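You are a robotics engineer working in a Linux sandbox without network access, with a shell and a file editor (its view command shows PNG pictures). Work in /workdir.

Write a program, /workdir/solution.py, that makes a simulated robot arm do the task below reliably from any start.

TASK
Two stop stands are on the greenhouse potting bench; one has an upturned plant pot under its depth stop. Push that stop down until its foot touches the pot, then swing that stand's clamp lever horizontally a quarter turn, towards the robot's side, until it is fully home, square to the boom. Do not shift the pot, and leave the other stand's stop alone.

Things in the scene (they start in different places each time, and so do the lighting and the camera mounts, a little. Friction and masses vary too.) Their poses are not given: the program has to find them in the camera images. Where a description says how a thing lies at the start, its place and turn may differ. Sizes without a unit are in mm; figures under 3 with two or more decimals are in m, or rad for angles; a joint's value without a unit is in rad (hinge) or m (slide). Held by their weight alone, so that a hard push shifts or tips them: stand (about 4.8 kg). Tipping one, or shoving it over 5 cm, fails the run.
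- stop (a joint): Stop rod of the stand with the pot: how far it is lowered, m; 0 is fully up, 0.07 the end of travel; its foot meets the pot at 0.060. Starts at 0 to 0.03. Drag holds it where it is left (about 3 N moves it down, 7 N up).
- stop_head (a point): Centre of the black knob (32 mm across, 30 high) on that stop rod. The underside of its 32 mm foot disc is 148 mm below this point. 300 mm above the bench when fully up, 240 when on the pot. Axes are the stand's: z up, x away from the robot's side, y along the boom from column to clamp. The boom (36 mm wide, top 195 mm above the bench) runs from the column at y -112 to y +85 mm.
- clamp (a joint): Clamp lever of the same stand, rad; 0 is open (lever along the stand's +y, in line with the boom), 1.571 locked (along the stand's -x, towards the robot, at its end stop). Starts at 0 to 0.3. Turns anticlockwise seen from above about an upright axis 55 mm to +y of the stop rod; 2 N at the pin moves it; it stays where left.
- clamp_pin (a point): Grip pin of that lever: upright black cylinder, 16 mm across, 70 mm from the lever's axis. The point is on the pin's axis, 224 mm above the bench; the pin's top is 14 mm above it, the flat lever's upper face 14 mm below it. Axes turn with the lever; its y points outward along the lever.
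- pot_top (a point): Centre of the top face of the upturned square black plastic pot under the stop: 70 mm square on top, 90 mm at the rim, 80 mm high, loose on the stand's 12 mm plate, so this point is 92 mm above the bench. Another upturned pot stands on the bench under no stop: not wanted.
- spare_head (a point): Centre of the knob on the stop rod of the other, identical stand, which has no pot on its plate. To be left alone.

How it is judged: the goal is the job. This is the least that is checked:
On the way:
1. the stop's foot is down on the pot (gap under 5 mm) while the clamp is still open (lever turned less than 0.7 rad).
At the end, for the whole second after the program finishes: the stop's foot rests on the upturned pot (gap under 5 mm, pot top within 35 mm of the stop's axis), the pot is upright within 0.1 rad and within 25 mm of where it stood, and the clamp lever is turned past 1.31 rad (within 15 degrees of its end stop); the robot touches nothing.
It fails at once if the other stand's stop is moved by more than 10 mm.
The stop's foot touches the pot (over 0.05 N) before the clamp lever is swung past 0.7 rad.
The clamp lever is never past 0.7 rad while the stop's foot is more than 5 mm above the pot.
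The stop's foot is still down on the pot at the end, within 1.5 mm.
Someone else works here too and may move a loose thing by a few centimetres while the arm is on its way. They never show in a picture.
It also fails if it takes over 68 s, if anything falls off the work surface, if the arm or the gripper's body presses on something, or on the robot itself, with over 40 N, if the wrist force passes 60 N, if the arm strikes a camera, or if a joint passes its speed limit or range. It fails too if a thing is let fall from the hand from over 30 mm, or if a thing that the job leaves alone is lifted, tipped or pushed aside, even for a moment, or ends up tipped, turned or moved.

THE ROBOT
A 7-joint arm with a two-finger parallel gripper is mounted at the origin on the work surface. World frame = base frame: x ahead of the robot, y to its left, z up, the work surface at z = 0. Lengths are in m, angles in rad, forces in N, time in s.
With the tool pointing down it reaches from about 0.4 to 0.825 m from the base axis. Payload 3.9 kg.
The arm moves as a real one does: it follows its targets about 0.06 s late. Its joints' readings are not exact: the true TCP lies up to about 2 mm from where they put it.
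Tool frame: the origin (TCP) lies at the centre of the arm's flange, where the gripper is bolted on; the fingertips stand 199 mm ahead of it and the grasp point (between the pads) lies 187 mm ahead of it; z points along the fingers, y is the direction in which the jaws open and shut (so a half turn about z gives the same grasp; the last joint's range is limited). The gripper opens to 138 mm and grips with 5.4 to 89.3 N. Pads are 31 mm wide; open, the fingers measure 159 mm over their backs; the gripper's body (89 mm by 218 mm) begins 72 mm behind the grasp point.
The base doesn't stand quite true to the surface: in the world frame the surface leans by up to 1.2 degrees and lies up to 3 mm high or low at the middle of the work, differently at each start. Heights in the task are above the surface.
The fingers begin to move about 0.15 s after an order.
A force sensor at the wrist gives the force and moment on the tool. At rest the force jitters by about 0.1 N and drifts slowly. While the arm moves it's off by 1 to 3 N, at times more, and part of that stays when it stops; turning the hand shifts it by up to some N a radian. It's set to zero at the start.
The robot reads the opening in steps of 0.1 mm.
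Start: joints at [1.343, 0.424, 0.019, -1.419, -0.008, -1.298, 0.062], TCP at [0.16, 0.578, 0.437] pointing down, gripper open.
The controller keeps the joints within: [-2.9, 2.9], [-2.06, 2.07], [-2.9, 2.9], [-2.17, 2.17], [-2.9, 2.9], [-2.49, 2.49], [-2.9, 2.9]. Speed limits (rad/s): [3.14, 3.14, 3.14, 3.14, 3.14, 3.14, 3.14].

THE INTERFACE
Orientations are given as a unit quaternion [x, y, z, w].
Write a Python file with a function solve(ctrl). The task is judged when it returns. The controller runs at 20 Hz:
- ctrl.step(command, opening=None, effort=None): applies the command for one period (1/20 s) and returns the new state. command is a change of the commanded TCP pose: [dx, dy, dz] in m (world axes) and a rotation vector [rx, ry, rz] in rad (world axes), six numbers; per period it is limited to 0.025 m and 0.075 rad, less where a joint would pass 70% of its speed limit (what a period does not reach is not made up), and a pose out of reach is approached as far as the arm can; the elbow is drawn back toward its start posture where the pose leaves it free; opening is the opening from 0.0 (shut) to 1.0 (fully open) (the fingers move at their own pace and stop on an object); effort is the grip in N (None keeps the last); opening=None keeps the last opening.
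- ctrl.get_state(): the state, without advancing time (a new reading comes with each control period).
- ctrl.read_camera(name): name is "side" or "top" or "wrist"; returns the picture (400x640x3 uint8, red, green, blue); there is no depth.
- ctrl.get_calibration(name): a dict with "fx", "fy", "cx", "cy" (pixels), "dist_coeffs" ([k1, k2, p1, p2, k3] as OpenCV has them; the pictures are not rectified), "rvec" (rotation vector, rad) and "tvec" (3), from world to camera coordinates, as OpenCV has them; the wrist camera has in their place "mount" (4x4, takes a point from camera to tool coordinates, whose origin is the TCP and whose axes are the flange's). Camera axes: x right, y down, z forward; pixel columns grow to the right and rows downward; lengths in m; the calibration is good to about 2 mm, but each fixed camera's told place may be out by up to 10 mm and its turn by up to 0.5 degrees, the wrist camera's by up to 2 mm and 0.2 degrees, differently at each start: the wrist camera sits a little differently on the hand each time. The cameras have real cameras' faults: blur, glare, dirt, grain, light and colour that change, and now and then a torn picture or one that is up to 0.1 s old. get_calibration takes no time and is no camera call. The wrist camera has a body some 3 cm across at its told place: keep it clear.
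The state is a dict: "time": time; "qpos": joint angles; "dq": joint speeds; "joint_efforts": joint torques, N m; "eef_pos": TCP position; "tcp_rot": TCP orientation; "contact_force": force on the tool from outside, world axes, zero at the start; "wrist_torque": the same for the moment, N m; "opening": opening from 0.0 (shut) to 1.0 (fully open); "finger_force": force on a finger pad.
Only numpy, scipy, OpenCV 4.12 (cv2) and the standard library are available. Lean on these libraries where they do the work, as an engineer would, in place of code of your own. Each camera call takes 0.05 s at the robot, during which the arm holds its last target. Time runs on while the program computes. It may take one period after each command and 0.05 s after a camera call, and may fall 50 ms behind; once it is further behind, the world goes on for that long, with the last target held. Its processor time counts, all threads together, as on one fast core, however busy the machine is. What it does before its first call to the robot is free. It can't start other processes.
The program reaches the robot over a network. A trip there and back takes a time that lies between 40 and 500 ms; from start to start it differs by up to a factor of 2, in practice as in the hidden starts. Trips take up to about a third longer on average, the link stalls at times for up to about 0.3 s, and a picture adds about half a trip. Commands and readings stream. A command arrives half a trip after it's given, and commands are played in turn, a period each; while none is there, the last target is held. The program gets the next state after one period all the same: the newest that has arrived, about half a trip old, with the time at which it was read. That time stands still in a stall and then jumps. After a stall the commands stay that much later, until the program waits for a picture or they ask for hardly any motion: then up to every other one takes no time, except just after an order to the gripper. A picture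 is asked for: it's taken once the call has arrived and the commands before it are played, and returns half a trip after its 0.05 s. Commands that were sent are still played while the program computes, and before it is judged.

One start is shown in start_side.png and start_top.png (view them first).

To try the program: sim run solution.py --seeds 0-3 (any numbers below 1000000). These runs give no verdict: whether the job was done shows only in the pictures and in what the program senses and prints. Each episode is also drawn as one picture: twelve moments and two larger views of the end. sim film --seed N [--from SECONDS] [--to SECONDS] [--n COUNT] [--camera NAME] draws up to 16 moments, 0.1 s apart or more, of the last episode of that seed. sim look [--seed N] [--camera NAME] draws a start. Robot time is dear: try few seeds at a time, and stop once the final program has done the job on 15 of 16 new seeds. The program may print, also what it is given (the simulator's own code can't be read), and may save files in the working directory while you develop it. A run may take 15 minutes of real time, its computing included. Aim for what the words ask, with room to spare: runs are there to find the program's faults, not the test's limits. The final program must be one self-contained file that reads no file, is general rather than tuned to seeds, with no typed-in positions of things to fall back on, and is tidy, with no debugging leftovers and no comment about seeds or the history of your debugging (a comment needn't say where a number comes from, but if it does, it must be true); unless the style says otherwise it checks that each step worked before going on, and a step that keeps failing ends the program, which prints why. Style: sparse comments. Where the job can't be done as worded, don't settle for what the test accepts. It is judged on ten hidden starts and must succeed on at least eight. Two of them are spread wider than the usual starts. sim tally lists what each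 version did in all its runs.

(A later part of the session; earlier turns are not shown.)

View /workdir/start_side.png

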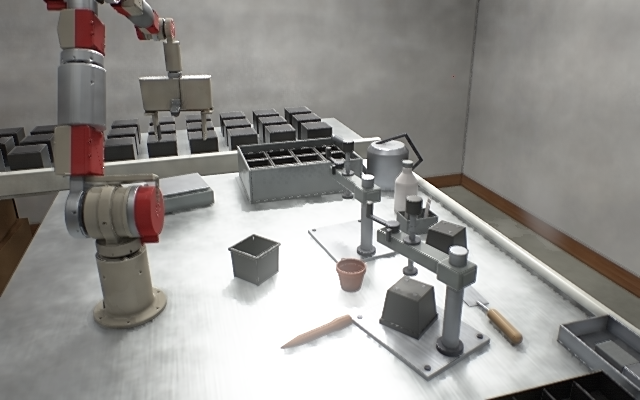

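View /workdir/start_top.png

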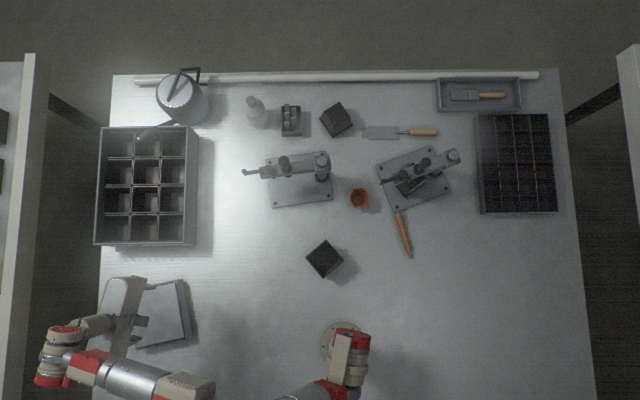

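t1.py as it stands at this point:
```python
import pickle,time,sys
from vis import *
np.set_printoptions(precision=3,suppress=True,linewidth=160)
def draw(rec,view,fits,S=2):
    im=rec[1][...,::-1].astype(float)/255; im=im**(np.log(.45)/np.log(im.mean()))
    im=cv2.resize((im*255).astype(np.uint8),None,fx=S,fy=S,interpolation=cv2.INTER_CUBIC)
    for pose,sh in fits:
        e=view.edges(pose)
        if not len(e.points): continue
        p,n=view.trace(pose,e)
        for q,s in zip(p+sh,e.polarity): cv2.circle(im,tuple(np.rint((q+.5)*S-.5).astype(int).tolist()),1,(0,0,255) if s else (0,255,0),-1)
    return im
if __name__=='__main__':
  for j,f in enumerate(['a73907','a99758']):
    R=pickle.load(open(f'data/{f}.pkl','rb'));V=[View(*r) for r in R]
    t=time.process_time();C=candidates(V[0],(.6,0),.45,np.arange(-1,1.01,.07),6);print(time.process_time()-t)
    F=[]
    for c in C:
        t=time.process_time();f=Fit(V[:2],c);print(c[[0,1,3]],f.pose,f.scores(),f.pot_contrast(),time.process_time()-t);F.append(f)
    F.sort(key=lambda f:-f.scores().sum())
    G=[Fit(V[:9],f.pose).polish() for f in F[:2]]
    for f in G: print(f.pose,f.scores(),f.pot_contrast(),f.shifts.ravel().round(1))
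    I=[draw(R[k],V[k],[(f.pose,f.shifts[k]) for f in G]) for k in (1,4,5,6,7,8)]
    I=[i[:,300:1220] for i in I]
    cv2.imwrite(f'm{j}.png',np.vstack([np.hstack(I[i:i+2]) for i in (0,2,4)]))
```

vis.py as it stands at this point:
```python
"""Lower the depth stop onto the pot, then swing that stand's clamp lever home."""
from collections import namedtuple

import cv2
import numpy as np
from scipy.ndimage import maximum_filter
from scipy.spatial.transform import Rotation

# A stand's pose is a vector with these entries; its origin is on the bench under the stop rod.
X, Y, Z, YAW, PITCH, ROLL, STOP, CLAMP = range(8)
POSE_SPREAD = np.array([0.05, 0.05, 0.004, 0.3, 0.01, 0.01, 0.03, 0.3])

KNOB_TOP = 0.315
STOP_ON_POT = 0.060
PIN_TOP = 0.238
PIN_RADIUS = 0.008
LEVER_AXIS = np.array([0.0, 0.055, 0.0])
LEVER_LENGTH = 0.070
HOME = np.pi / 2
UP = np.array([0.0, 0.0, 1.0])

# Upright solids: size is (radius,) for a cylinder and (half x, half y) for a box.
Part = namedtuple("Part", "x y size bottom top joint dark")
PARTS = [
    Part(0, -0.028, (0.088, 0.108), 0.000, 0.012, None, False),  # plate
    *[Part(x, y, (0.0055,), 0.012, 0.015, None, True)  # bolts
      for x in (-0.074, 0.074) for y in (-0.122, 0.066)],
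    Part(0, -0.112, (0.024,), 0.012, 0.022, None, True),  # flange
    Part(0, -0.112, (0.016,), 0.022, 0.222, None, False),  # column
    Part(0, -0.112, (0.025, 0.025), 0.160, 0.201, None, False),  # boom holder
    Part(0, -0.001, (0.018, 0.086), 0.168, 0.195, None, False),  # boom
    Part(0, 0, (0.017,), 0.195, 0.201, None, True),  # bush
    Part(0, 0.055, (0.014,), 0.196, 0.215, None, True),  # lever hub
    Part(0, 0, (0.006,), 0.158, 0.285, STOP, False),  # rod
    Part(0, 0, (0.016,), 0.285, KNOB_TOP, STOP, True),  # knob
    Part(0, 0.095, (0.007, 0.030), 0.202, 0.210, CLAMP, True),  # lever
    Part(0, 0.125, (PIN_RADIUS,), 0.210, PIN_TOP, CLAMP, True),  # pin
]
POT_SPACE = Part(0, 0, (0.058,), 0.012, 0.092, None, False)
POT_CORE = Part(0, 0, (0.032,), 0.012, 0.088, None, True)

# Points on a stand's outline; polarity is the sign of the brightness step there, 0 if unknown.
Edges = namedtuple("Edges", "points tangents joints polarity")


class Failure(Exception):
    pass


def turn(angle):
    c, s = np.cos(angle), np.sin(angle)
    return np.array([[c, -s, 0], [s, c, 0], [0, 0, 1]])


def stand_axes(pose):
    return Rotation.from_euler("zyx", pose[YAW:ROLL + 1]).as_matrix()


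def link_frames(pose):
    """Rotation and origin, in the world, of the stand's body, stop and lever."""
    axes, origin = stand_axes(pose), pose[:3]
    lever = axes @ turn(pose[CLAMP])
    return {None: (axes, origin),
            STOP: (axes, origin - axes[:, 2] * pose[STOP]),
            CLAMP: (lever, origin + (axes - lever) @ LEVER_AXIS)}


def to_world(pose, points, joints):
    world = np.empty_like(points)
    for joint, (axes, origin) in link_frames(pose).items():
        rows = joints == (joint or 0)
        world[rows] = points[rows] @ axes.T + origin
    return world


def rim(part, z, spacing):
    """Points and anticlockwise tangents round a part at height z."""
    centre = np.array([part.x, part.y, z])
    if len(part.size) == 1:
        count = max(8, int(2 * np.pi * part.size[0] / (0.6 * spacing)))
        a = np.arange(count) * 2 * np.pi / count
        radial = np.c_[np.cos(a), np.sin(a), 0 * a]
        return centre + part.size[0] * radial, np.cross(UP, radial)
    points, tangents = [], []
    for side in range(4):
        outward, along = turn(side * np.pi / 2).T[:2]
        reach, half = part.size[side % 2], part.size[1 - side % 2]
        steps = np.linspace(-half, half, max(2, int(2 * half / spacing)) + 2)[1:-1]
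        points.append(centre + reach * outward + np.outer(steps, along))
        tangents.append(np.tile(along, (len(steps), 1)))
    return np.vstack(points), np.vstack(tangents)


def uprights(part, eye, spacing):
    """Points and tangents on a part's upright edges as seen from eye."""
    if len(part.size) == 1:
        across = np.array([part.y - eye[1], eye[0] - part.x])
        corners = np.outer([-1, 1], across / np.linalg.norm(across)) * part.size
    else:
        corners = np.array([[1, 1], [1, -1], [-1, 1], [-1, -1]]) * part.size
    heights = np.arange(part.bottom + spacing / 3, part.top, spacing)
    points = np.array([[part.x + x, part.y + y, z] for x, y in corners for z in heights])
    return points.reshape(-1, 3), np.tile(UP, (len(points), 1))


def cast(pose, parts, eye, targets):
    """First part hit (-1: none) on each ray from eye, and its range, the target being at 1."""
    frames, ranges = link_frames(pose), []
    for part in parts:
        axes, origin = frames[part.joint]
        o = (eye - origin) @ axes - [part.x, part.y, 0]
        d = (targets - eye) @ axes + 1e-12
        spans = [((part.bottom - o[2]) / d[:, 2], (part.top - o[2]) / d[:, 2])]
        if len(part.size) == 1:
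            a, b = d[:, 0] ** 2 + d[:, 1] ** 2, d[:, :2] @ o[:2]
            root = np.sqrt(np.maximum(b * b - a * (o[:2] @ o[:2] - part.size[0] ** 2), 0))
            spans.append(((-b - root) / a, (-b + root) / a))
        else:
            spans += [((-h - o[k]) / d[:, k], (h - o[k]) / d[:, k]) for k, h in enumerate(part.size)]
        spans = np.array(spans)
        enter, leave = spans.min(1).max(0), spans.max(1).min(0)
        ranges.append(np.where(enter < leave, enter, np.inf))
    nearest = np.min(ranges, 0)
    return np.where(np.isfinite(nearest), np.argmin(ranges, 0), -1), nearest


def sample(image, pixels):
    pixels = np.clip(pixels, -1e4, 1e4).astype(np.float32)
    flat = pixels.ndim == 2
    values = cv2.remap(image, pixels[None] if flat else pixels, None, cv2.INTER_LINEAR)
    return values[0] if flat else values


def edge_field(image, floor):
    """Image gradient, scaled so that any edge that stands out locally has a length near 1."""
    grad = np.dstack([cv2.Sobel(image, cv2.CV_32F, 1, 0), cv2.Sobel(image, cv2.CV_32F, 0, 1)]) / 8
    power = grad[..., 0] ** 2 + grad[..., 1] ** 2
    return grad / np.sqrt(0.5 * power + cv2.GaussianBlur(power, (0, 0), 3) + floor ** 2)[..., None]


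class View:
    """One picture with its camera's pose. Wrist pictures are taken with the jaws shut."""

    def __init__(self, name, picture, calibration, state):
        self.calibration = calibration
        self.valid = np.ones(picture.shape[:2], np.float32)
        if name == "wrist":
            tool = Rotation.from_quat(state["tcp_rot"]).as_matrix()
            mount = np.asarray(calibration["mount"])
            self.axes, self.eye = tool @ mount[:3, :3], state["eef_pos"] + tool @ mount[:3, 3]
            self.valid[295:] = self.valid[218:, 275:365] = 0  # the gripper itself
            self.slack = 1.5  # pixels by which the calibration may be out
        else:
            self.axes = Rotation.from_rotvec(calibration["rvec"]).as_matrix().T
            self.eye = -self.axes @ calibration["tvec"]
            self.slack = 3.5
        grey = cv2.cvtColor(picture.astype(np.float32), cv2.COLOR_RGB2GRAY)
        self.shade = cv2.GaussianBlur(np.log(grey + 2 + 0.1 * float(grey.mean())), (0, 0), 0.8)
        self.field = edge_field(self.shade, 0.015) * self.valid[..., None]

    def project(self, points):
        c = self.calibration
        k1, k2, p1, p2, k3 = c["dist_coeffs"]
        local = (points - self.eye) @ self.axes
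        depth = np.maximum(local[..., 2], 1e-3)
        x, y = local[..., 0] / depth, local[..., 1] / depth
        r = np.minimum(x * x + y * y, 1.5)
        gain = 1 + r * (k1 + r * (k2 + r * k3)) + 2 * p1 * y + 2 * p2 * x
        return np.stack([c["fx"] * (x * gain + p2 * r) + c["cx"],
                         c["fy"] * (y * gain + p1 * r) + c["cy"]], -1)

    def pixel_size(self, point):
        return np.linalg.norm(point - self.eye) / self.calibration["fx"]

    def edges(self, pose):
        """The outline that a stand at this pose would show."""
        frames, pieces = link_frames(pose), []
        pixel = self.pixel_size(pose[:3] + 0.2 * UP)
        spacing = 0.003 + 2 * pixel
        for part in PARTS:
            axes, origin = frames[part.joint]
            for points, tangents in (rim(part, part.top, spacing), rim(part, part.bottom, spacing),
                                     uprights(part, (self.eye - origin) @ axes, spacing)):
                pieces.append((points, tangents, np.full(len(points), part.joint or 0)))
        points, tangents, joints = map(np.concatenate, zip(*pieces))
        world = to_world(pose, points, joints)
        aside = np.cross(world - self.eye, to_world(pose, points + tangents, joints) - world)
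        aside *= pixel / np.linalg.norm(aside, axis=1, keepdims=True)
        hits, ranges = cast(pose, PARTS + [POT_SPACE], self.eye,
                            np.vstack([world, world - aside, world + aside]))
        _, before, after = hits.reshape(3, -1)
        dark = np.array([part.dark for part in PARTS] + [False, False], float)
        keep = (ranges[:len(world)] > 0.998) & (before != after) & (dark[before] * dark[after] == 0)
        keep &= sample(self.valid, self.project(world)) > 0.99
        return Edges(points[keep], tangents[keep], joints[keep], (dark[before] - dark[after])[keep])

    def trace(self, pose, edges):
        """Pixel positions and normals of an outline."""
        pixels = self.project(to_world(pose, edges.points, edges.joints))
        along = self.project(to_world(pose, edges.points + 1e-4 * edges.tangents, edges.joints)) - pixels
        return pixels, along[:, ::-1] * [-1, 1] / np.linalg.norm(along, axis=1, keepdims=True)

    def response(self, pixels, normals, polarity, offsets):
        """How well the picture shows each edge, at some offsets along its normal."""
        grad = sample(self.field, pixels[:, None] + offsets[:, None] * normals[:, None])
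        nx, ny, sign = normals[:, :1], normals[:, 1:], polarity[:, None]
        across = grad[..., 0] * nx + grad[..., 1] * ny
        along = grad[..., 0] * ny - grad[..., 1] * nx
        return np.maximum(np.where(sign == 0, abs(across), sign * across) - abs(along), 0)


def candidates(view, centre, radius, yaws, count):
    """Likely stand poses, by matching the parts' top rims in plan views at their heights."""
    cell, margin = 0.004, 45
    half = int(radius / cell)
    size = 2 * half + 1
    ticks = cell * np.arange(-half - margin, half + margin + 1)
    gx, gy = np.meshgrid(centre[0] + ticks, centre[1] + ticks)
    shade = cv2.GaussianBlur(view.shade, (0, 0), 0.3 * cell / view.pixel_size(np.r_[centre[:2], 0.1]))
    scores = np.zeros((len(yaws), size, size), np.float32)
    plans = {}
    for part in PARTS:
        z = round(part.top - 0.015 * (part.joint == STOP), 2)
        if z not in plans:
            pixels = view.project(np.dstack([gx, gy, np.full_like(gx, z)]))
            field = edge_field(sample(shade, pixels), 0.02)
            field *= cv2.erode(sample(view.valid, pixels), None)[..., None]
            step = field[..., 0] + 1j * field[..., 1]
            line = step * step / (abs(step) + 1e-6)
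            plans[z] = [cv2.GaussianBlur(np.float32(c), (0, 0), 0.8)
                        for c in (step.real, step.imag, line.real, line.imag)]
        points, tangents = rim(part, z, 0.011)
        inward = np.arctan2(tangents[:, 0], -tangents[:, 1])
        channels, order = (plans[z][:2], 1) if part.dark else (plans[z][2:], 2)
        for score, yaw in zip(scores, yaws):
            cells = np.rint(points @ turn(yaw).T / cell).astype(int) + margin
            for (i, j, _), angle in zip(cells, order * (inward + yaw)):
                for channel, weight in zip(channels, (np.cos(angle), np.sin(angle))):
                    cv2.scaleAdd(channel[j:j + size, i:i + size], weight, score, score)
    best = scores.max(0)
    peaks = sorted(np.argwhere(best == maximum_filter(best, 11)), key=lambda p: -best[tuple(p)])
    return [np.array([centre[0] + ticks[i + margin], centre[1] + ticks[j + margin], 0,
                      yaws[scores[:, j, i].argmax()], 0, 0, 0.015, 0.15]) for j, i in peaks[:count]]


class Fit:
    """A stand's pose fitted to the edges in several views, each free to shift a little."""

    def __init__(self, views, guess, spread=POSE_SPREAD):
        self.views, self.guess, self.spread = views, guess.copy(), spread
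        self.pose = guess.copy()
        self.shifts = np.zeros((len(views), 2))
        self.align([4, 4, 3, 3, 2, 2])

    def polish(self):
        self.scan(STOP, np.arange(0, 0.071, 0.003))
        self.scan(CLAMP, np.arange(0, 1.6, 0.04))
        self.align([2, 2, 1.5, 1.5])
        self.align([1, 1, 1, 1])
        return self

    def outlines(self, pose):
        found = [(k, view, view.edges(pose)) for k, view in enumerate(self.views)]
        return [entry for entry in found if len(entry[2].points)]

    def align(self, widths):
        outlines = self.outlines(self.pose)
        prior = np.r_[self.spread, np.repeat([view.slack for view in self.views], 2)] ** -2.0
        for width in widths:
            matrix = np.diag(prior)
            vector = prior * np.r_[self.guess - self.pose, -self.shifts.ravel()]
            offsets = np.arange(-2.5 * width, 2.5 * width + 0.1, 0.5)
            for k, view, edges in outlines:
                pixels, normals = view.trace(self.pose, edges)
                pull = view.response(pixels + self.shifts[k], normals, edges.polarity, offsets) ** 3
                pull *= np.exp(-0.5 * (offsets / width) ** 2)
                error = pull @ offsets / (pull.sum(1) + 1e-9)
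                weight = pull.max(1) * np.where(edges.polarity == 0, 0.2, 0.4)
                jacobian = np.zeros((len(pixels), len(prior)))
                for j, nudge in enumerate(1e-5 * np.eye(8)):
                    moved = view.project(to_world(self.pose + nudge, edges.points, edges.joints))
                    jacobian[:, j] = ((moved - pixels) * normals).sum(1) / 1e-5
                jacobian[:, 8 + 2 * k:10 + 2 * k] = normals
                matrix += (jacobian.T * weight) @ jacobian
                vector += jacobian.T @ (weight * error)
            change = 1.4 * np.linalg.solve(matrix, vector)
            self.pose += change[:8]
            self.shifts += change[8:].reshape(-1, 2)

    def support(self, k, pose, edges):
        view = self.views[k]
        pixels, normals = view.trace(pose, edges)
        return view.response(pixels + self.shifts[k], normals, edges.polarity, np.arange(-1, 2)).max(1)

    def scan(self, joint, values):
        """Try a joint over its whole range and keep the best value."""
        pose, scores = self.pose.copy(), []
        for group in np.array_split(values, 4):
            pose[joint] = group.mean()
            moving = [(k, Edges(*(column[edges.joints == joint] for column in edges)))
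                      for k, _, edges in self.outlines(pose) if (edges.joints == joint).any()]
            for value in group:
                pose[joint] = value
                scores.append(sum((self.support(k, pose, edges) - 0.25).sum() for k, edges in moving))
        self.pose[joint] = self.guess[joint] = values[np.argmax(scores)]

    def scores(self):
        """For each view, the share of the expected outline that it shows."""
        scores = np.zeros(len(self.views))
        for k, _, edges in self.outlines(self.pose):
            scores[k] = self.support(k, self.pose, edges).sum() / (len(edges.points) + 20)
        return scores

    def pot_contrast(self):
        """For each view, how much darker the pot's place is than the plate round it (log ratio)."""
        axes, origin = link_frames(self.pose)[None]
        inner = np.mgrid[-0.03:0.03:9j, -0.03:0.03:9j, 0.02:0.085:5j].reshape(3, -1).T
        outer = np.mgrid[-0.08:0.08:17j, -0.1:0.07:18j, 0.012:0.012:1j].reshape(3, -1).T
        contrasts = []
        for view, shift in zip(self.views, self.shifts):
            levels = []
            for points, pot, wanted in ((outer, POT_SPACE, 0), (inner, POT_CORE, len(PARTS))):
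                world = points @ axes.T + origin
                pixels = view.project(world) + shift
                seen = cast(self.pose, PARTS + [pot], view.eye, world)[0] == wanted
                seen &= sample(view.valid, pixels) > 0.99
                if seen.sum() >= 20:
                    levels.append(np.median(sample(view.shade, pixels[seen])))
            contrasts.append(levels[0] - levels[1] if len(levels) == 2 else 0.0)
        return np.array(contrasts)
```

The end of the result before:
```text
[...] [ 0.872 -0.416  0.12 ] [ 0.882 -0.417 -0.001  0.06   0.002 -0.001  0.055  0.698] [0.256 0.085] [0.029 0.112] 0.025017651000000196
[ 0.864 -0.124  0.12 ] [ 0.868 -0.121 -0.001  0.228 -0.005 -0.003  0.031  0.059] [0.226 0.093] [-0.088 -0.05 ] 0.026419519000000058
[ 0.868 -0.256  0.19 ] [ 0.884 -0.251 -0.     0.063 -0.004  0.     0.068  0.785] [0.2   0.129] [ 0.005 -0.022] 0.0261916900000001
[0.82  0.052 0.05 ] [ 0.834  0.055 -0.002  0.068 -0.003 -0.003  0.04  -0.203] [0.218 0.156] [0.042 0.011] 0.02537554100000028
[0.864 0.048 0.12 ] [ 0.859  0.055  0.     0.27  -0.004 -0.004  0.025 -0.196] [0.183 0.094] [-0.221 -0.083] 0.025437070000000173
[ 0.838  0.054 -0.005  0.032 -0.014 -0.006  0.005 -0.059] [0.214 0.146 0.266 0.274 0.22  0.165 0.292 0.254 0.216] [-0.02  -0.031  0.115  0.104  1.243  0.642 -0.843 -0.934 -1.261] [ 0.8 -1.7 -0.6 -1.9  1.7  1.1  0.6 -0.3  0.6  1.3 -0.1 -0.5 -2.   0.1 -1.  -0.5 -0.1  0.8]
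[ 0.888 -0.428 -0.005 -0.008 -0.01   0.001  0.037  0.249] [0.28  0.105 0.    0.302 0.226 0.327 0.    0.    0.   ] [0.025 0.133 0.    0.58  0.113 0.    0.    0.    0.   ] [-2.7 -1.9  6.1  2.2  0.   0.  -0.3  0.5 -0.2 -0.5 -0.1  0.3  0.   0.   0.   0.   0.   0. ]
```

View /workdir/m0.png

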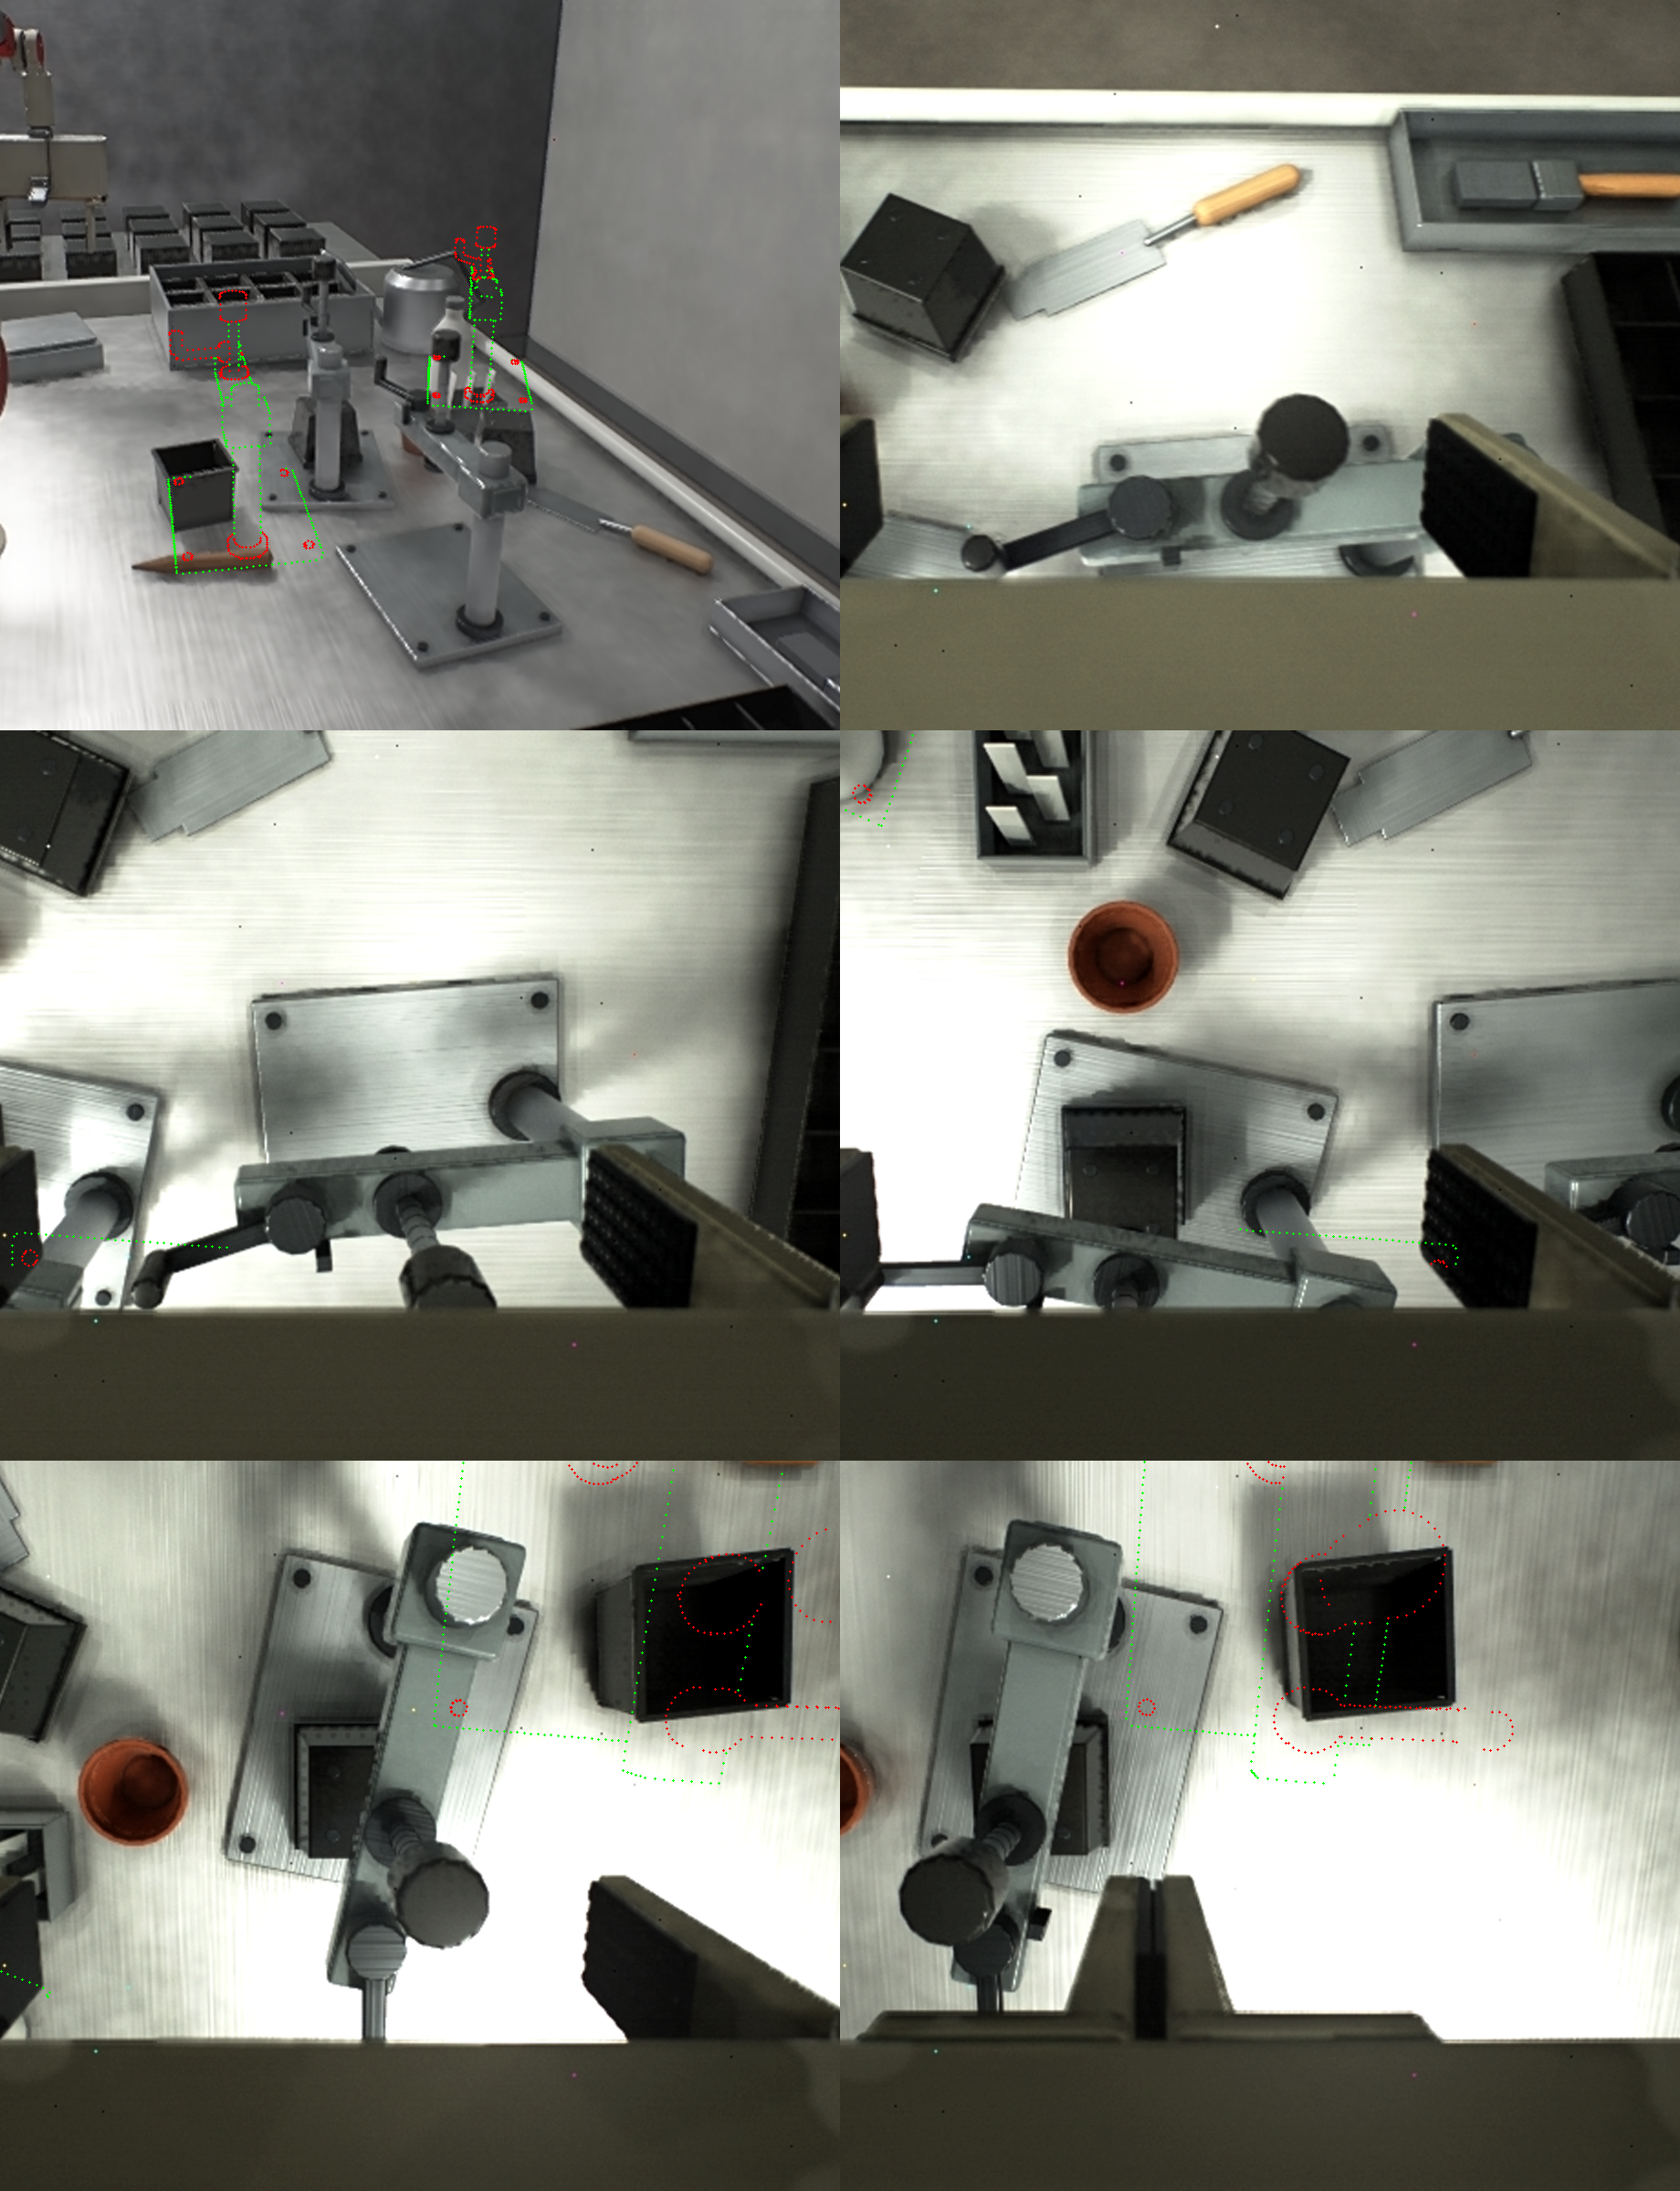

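```bash
cd /workdir; cat > t2.py <<'E'
from t1 import *
R=pickle.load(open(f'data/a73907.pkl','rb'));V=[View(*r) for r in R]
G=[Fit(V[:9],np.array(p)).polish() for p in ([.562,-.197,0,.077,0,0,0,.2],[.519,.104,0,-.218,0,0,0,.2])]
for f in G: print(f.pose,f.scores(),f.pot_contrast(),f.shifts.ravel().round(1))
I=[draw(R[k],V[k],[(f.pose,f.shifts[k]) for f in G]) for k in (1,4,5,0,7,8)]
I=[i[60:740,300:1220] for i in I]
cv2.imwrite(f'm0.png',np.vstack([np.hstack(I[i:i+2]) for i in (0,2,4)]))
for f in G: print(candidates(V[0],f.pose,.1,np.arange(-1,1.01,.07),3))
E
python3 t2.py
```

View /workdir/m0.png

```text
[ 0.563 -0.197  0.001  0.072  0.002  0.007  0.009  0.292] [0.652 0.659 0.492 0.506 0.43  0.602 0.542 0.    0.   ] [ 0.071  0.121  0.    -0.159  0.    -0.032 -0.199  0.     0.   ] [ 0.7 -2.1  1.4  3.1 -0.4  0.1 -1.6  0.3 -4.2 -2.8  2.9  0.2  3.2  2.8  0.   0.   0.   0. ]
[ 0.519  0.109  0.004 -0.224  0.     0.009  0.005  0.247] [0.616 0.541 0.48  0.403 0.167 0.555 0.691 0.713 0.723] [0.292 0.368 0.    0.876 0.    0.647 0.    0.796 0.819] [ 0.2 -2.2  0.   1.6 -2.   1.3 -1.9  0.2 -0.  -0.6  0.  -1.8  0.2  0.3 -0.4 -0.9  0.3 -2.5]
[array([ 0.599, -0.193,  0.   ,  0.12 ,  0.   ,  0.   ,  0.015,  0.15 ]), array([ 0.535, -0.201,  0.   , -0.02 ,  0.   ,  0.   ,  0.015,  0.15 ]), array([ 0.523, -0.161,  0.   ,  0.4  ,  0.   ,  0.   ,  0.015,  0.15 ])]
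[array([ 0.559,  0.101,  0.   , -0.16 ,  0.   ,  0.   ,  0.015,  0.15 ]), array([ 0.519,  0.109,  0.   , -0.09 ,  0.   ,  0.   ,  0.015,  0.15 ]), array([ 0.511,  0.057,  0.   , -0.09 ,  0.   ,  0.   ,  0.015,  0.15 ])]
```

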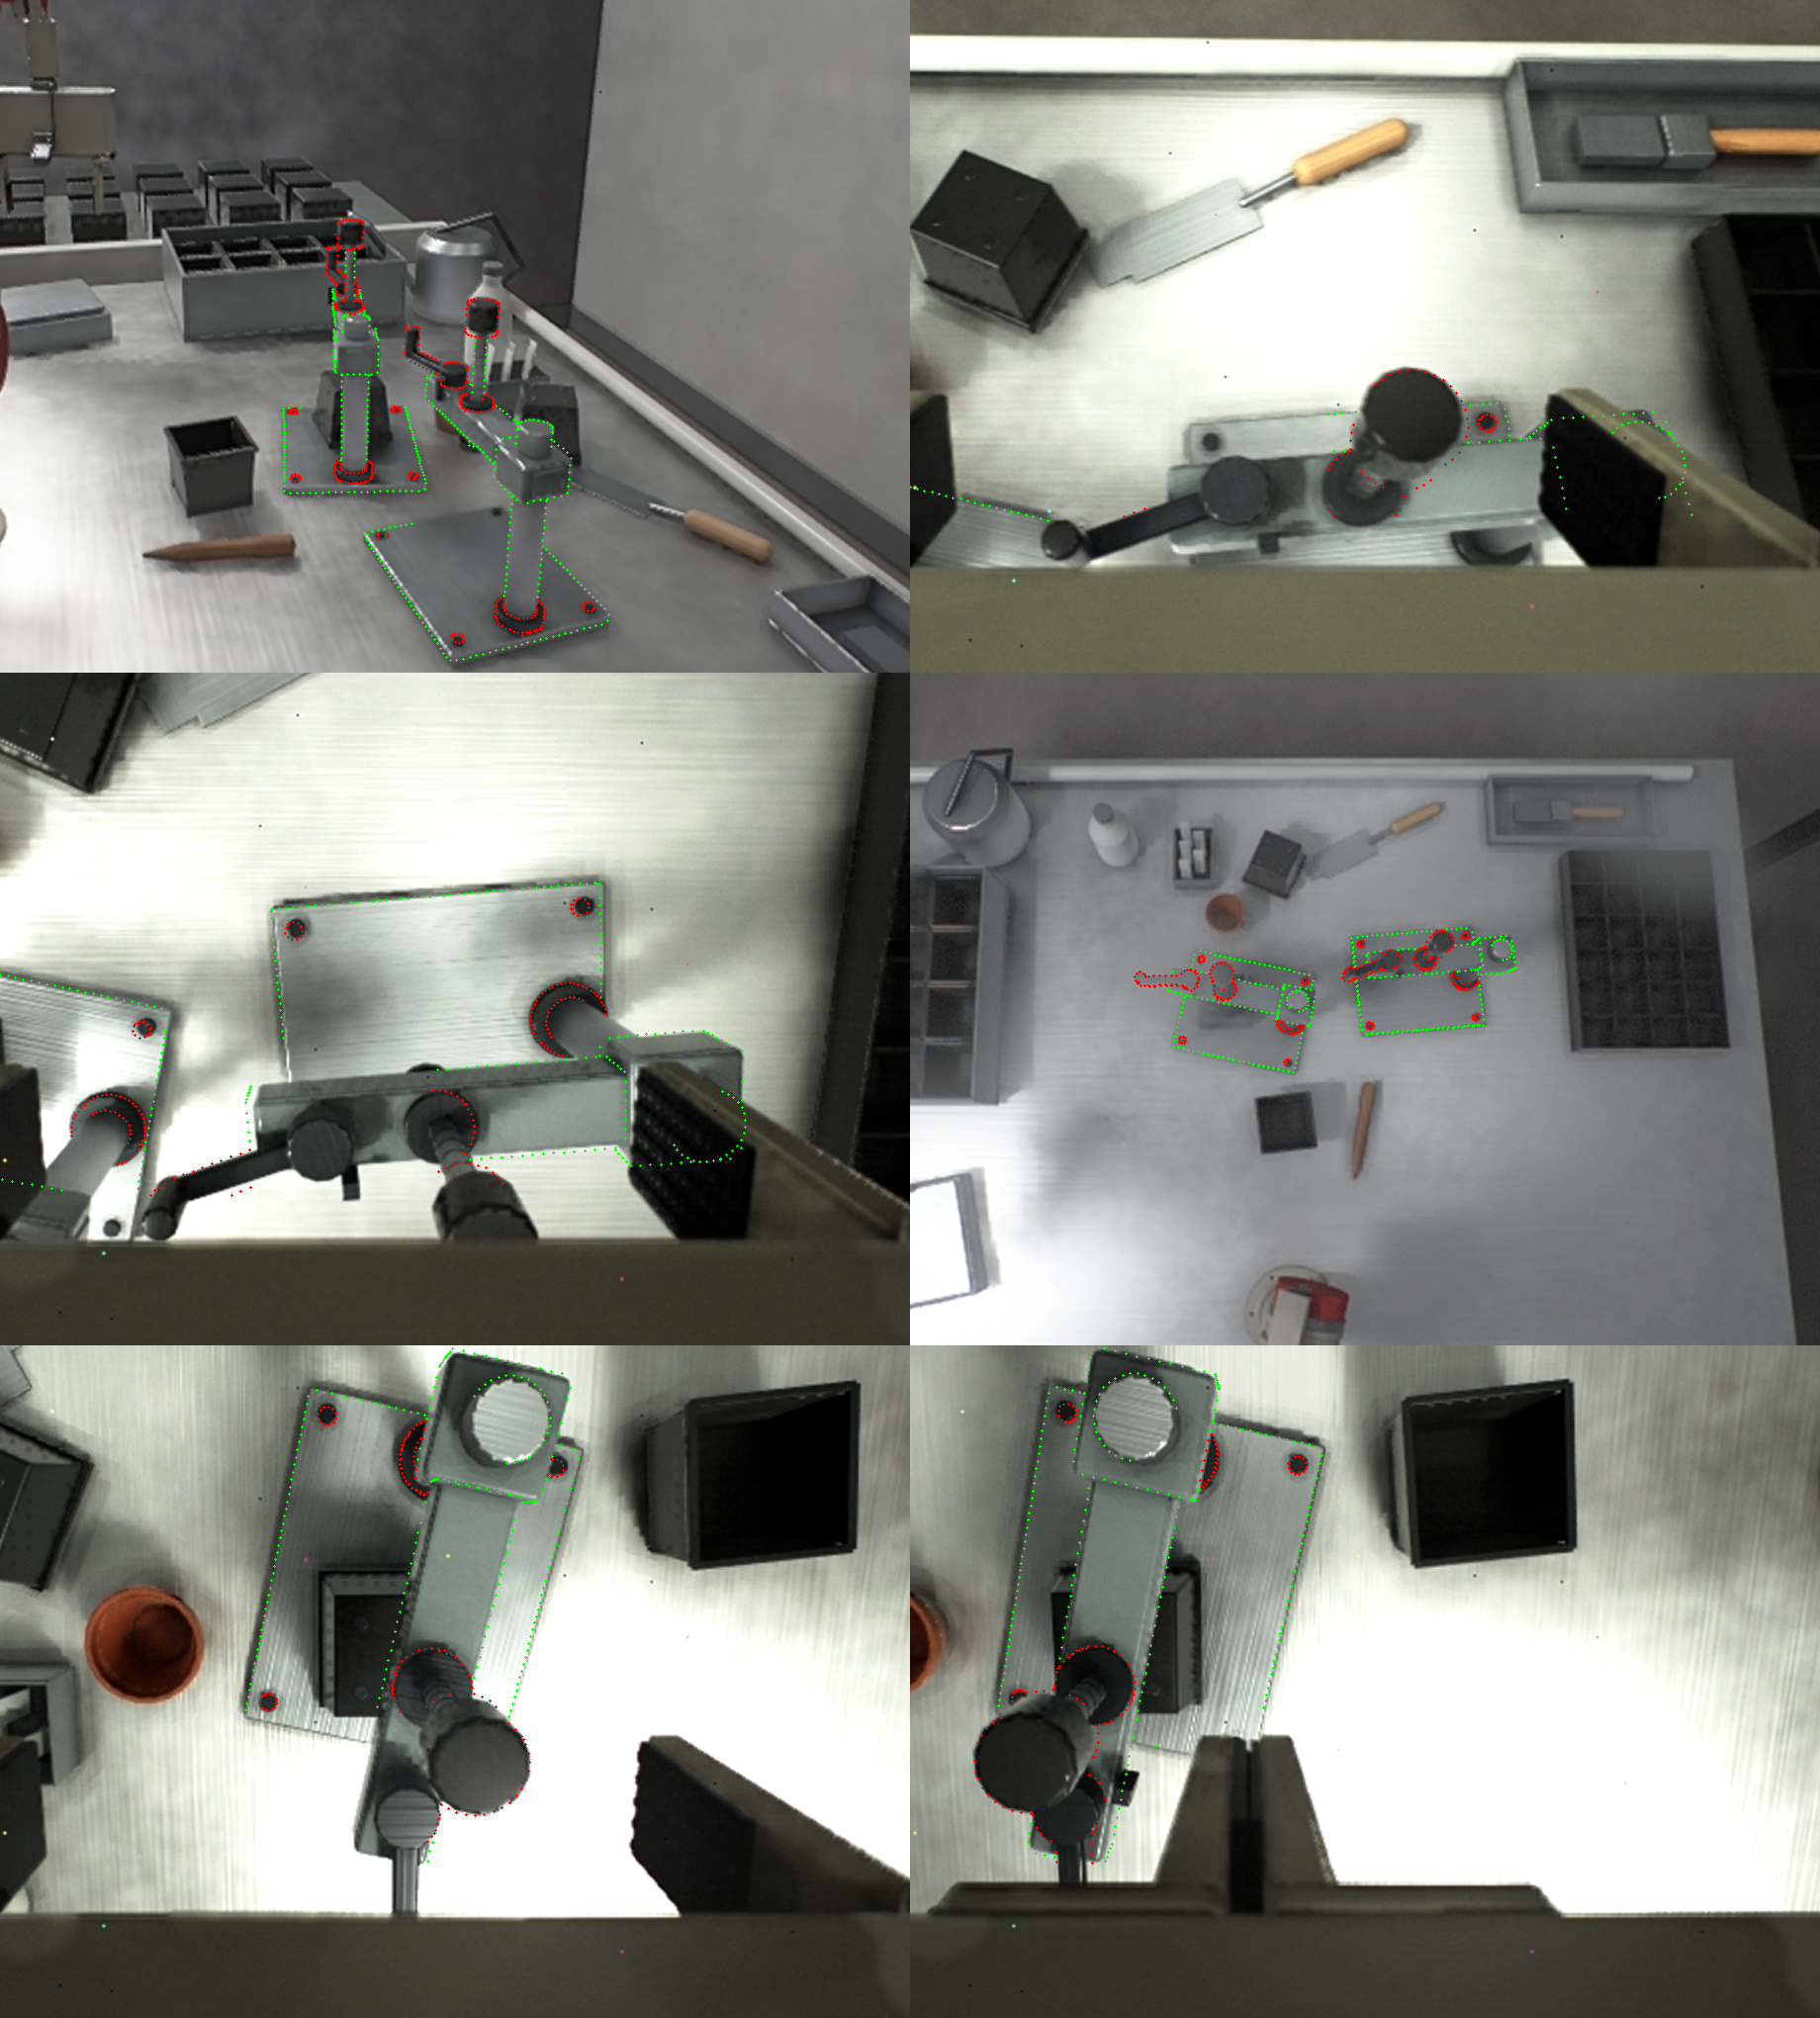

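```bash
cd /workdir; sed -i 's/inward = np.arctan2(tangents\[:, 0\], -tangents\[:, 1\])/outward = np.arctan2(-tangents[:, 0], tangents[:, 1])/; s/(inward + yaw)/(outward + yaw)/' vis.py; python3 t1.py
```

View /workdir/m1.png

```text
0.19458025899999998
[ 0.572 -0.204  0.05 ] [ 0.567 -0.202  0.002  0.071  0.007  0.005  0.007  0.263] [0.658 0.675] [0.068 0.119] 0.030308685000000057
[ 0.528  0.108 -0.23 ] [ 0.523  0.099  0.004 -0.218  0.011  0.004  0.012  0.201] [0.624 0.575] [0.291 0.347] 0.028386227000000153
[ 0.856  0.268 -0.09 ] [ 0.863  0.282 -0.002 -0.165 -0.006 -0.003 -0.008  0.345] [0.23  0.211] [ 0.126 -0.25 ] 0.027843548000000107
[ 0.86  -0.144  0.12 ] [ 0.872 -0.164 -0.003  0.06  -0.001  0.005 -0.001  0.221] [0.204 0.179] [-0.072 -0.166] 0.02898543599999992
[ 0.908 -0.436  0.05 ] [ 0.911 -0.431  0.     0.053 -0.003 -0.002  0.039  0.033] [0.267 0.141] [0.122 0.125] 0.028758577000000063
[0.868 0.328 0.05 ] [ 0.869  0.329 -0.002  0.036  0.002  0.006 -0.003  0.188] [0.226 0.188] [ 0.011 -0.159] 0.028965807000000066
[ 0.563 -0.198  0.001  0.07   0.     0.012  0.005  0.287] [0.647 0.671 0.47  0.474 0.333 0.634 0.551 0.    0.   ] [ 0.077  0.12   0.    -0.145  0.    -0.034 -0.171  0.     0.   ] [ 0.4 -2.1  1.3  3.3 -0.6  0.2 -1.6 -0.1 -3.8 -2.3  3.1 -0.   1.9  2.7  0.   0.   0.   0. ]
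[ 0.519  0.109  0.004 -0.224  0.001  0.009  0.006  0.247] [0.617 0.542 0.482 0.402 0.169 0.551 0.689 0.711 0.725] [0.29  0.369 0.    0.873 0.    0.648 0.    0.795 0.811] [ 0.2 -2.2  0.1  1.7 -2.   1.3 -1.8  0.2  0.  -0.6  0.1 -1.9  0.2  0.1 -0.5 -1.   0.2 -2.5]
0.16573237699999988
[ 0.58  -0.096  0.19 ] [ 0.587 -0.108 -0.001  0.173  0.013 -0.005 -0.014  0.185] [0.638 0.563] [0.523 0.355] 0.029599574999999767
[0.54  0.196 0.12 ] [ 0.543  0.178  0.001  0.075  0.007 -0.003 -0.004  0.132] [0.588 0.525] [0.053 0.081] 0.028541786999999985
[ 0.832  0.116 -0.02 ] [ 0.835  0.128  0.002  0.046 -0.008 -0.002  0.027 -0.127] [0.225 0.151] [-0.371 -0.174] 0.027584227999999822
[ 0.548 -0.104  0.4  ] [ 0.544 -0.089  0.001  0.413 -0.005  0.011  0.021  0.71 ] [0.346 0.201] [0.188 0.046] 0.028470766999999952
[ 0.852  0.384 -0.02 ] [ 0.856  0.374 -0.001 -0.113 -0.003  0.005  0.026 -0.073] [0.208 0.197] [ 0.    -0.073] 0.02689263899999972
[ 0.892 -0.24  -0.09 ] [ 0.894 -0.247 -0.001 -0.035 -0.002  0.     0.042  0.247] [0.243 0.128] [ 0.011 -0.099] 0.02821255700000025
[ 0.584 -0.111 -0.003  0.17   0.017 -0.008  0.002  0.202] [0.658 0.611 0.518 0.563 0.581 0.64  0.55  0.65  0.564] [0.523 0.364 1.665 1.315 0.    1.489 1.506 0.    0.   ] [-3.9  2.1  3.6  3.5 -1.2  1.8 -6.5 -0.4 -4.  -3.1 -0.5 -1.7  2.2  2.2  0.8 -3.2  1.1 -5. ]
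[ 0.547  0.181 -0.001  0.069  0.016 -0.015  0.033  0.197] [0.63  0.549 0.492 0.321 0.335 0.576 0.586 0.723 0.621] [ 0.055  0.065 -0.068 -0.165  0.    -0.236 -0.324  0.     0.236] [-3.9  2.7  1.6  3.6 -3.1  2.6 -1.   0.8 -0.8  0.  -2.8 -2.5  0.4 -0.2 -0.5 -0.4  0.2 -6.6]
```

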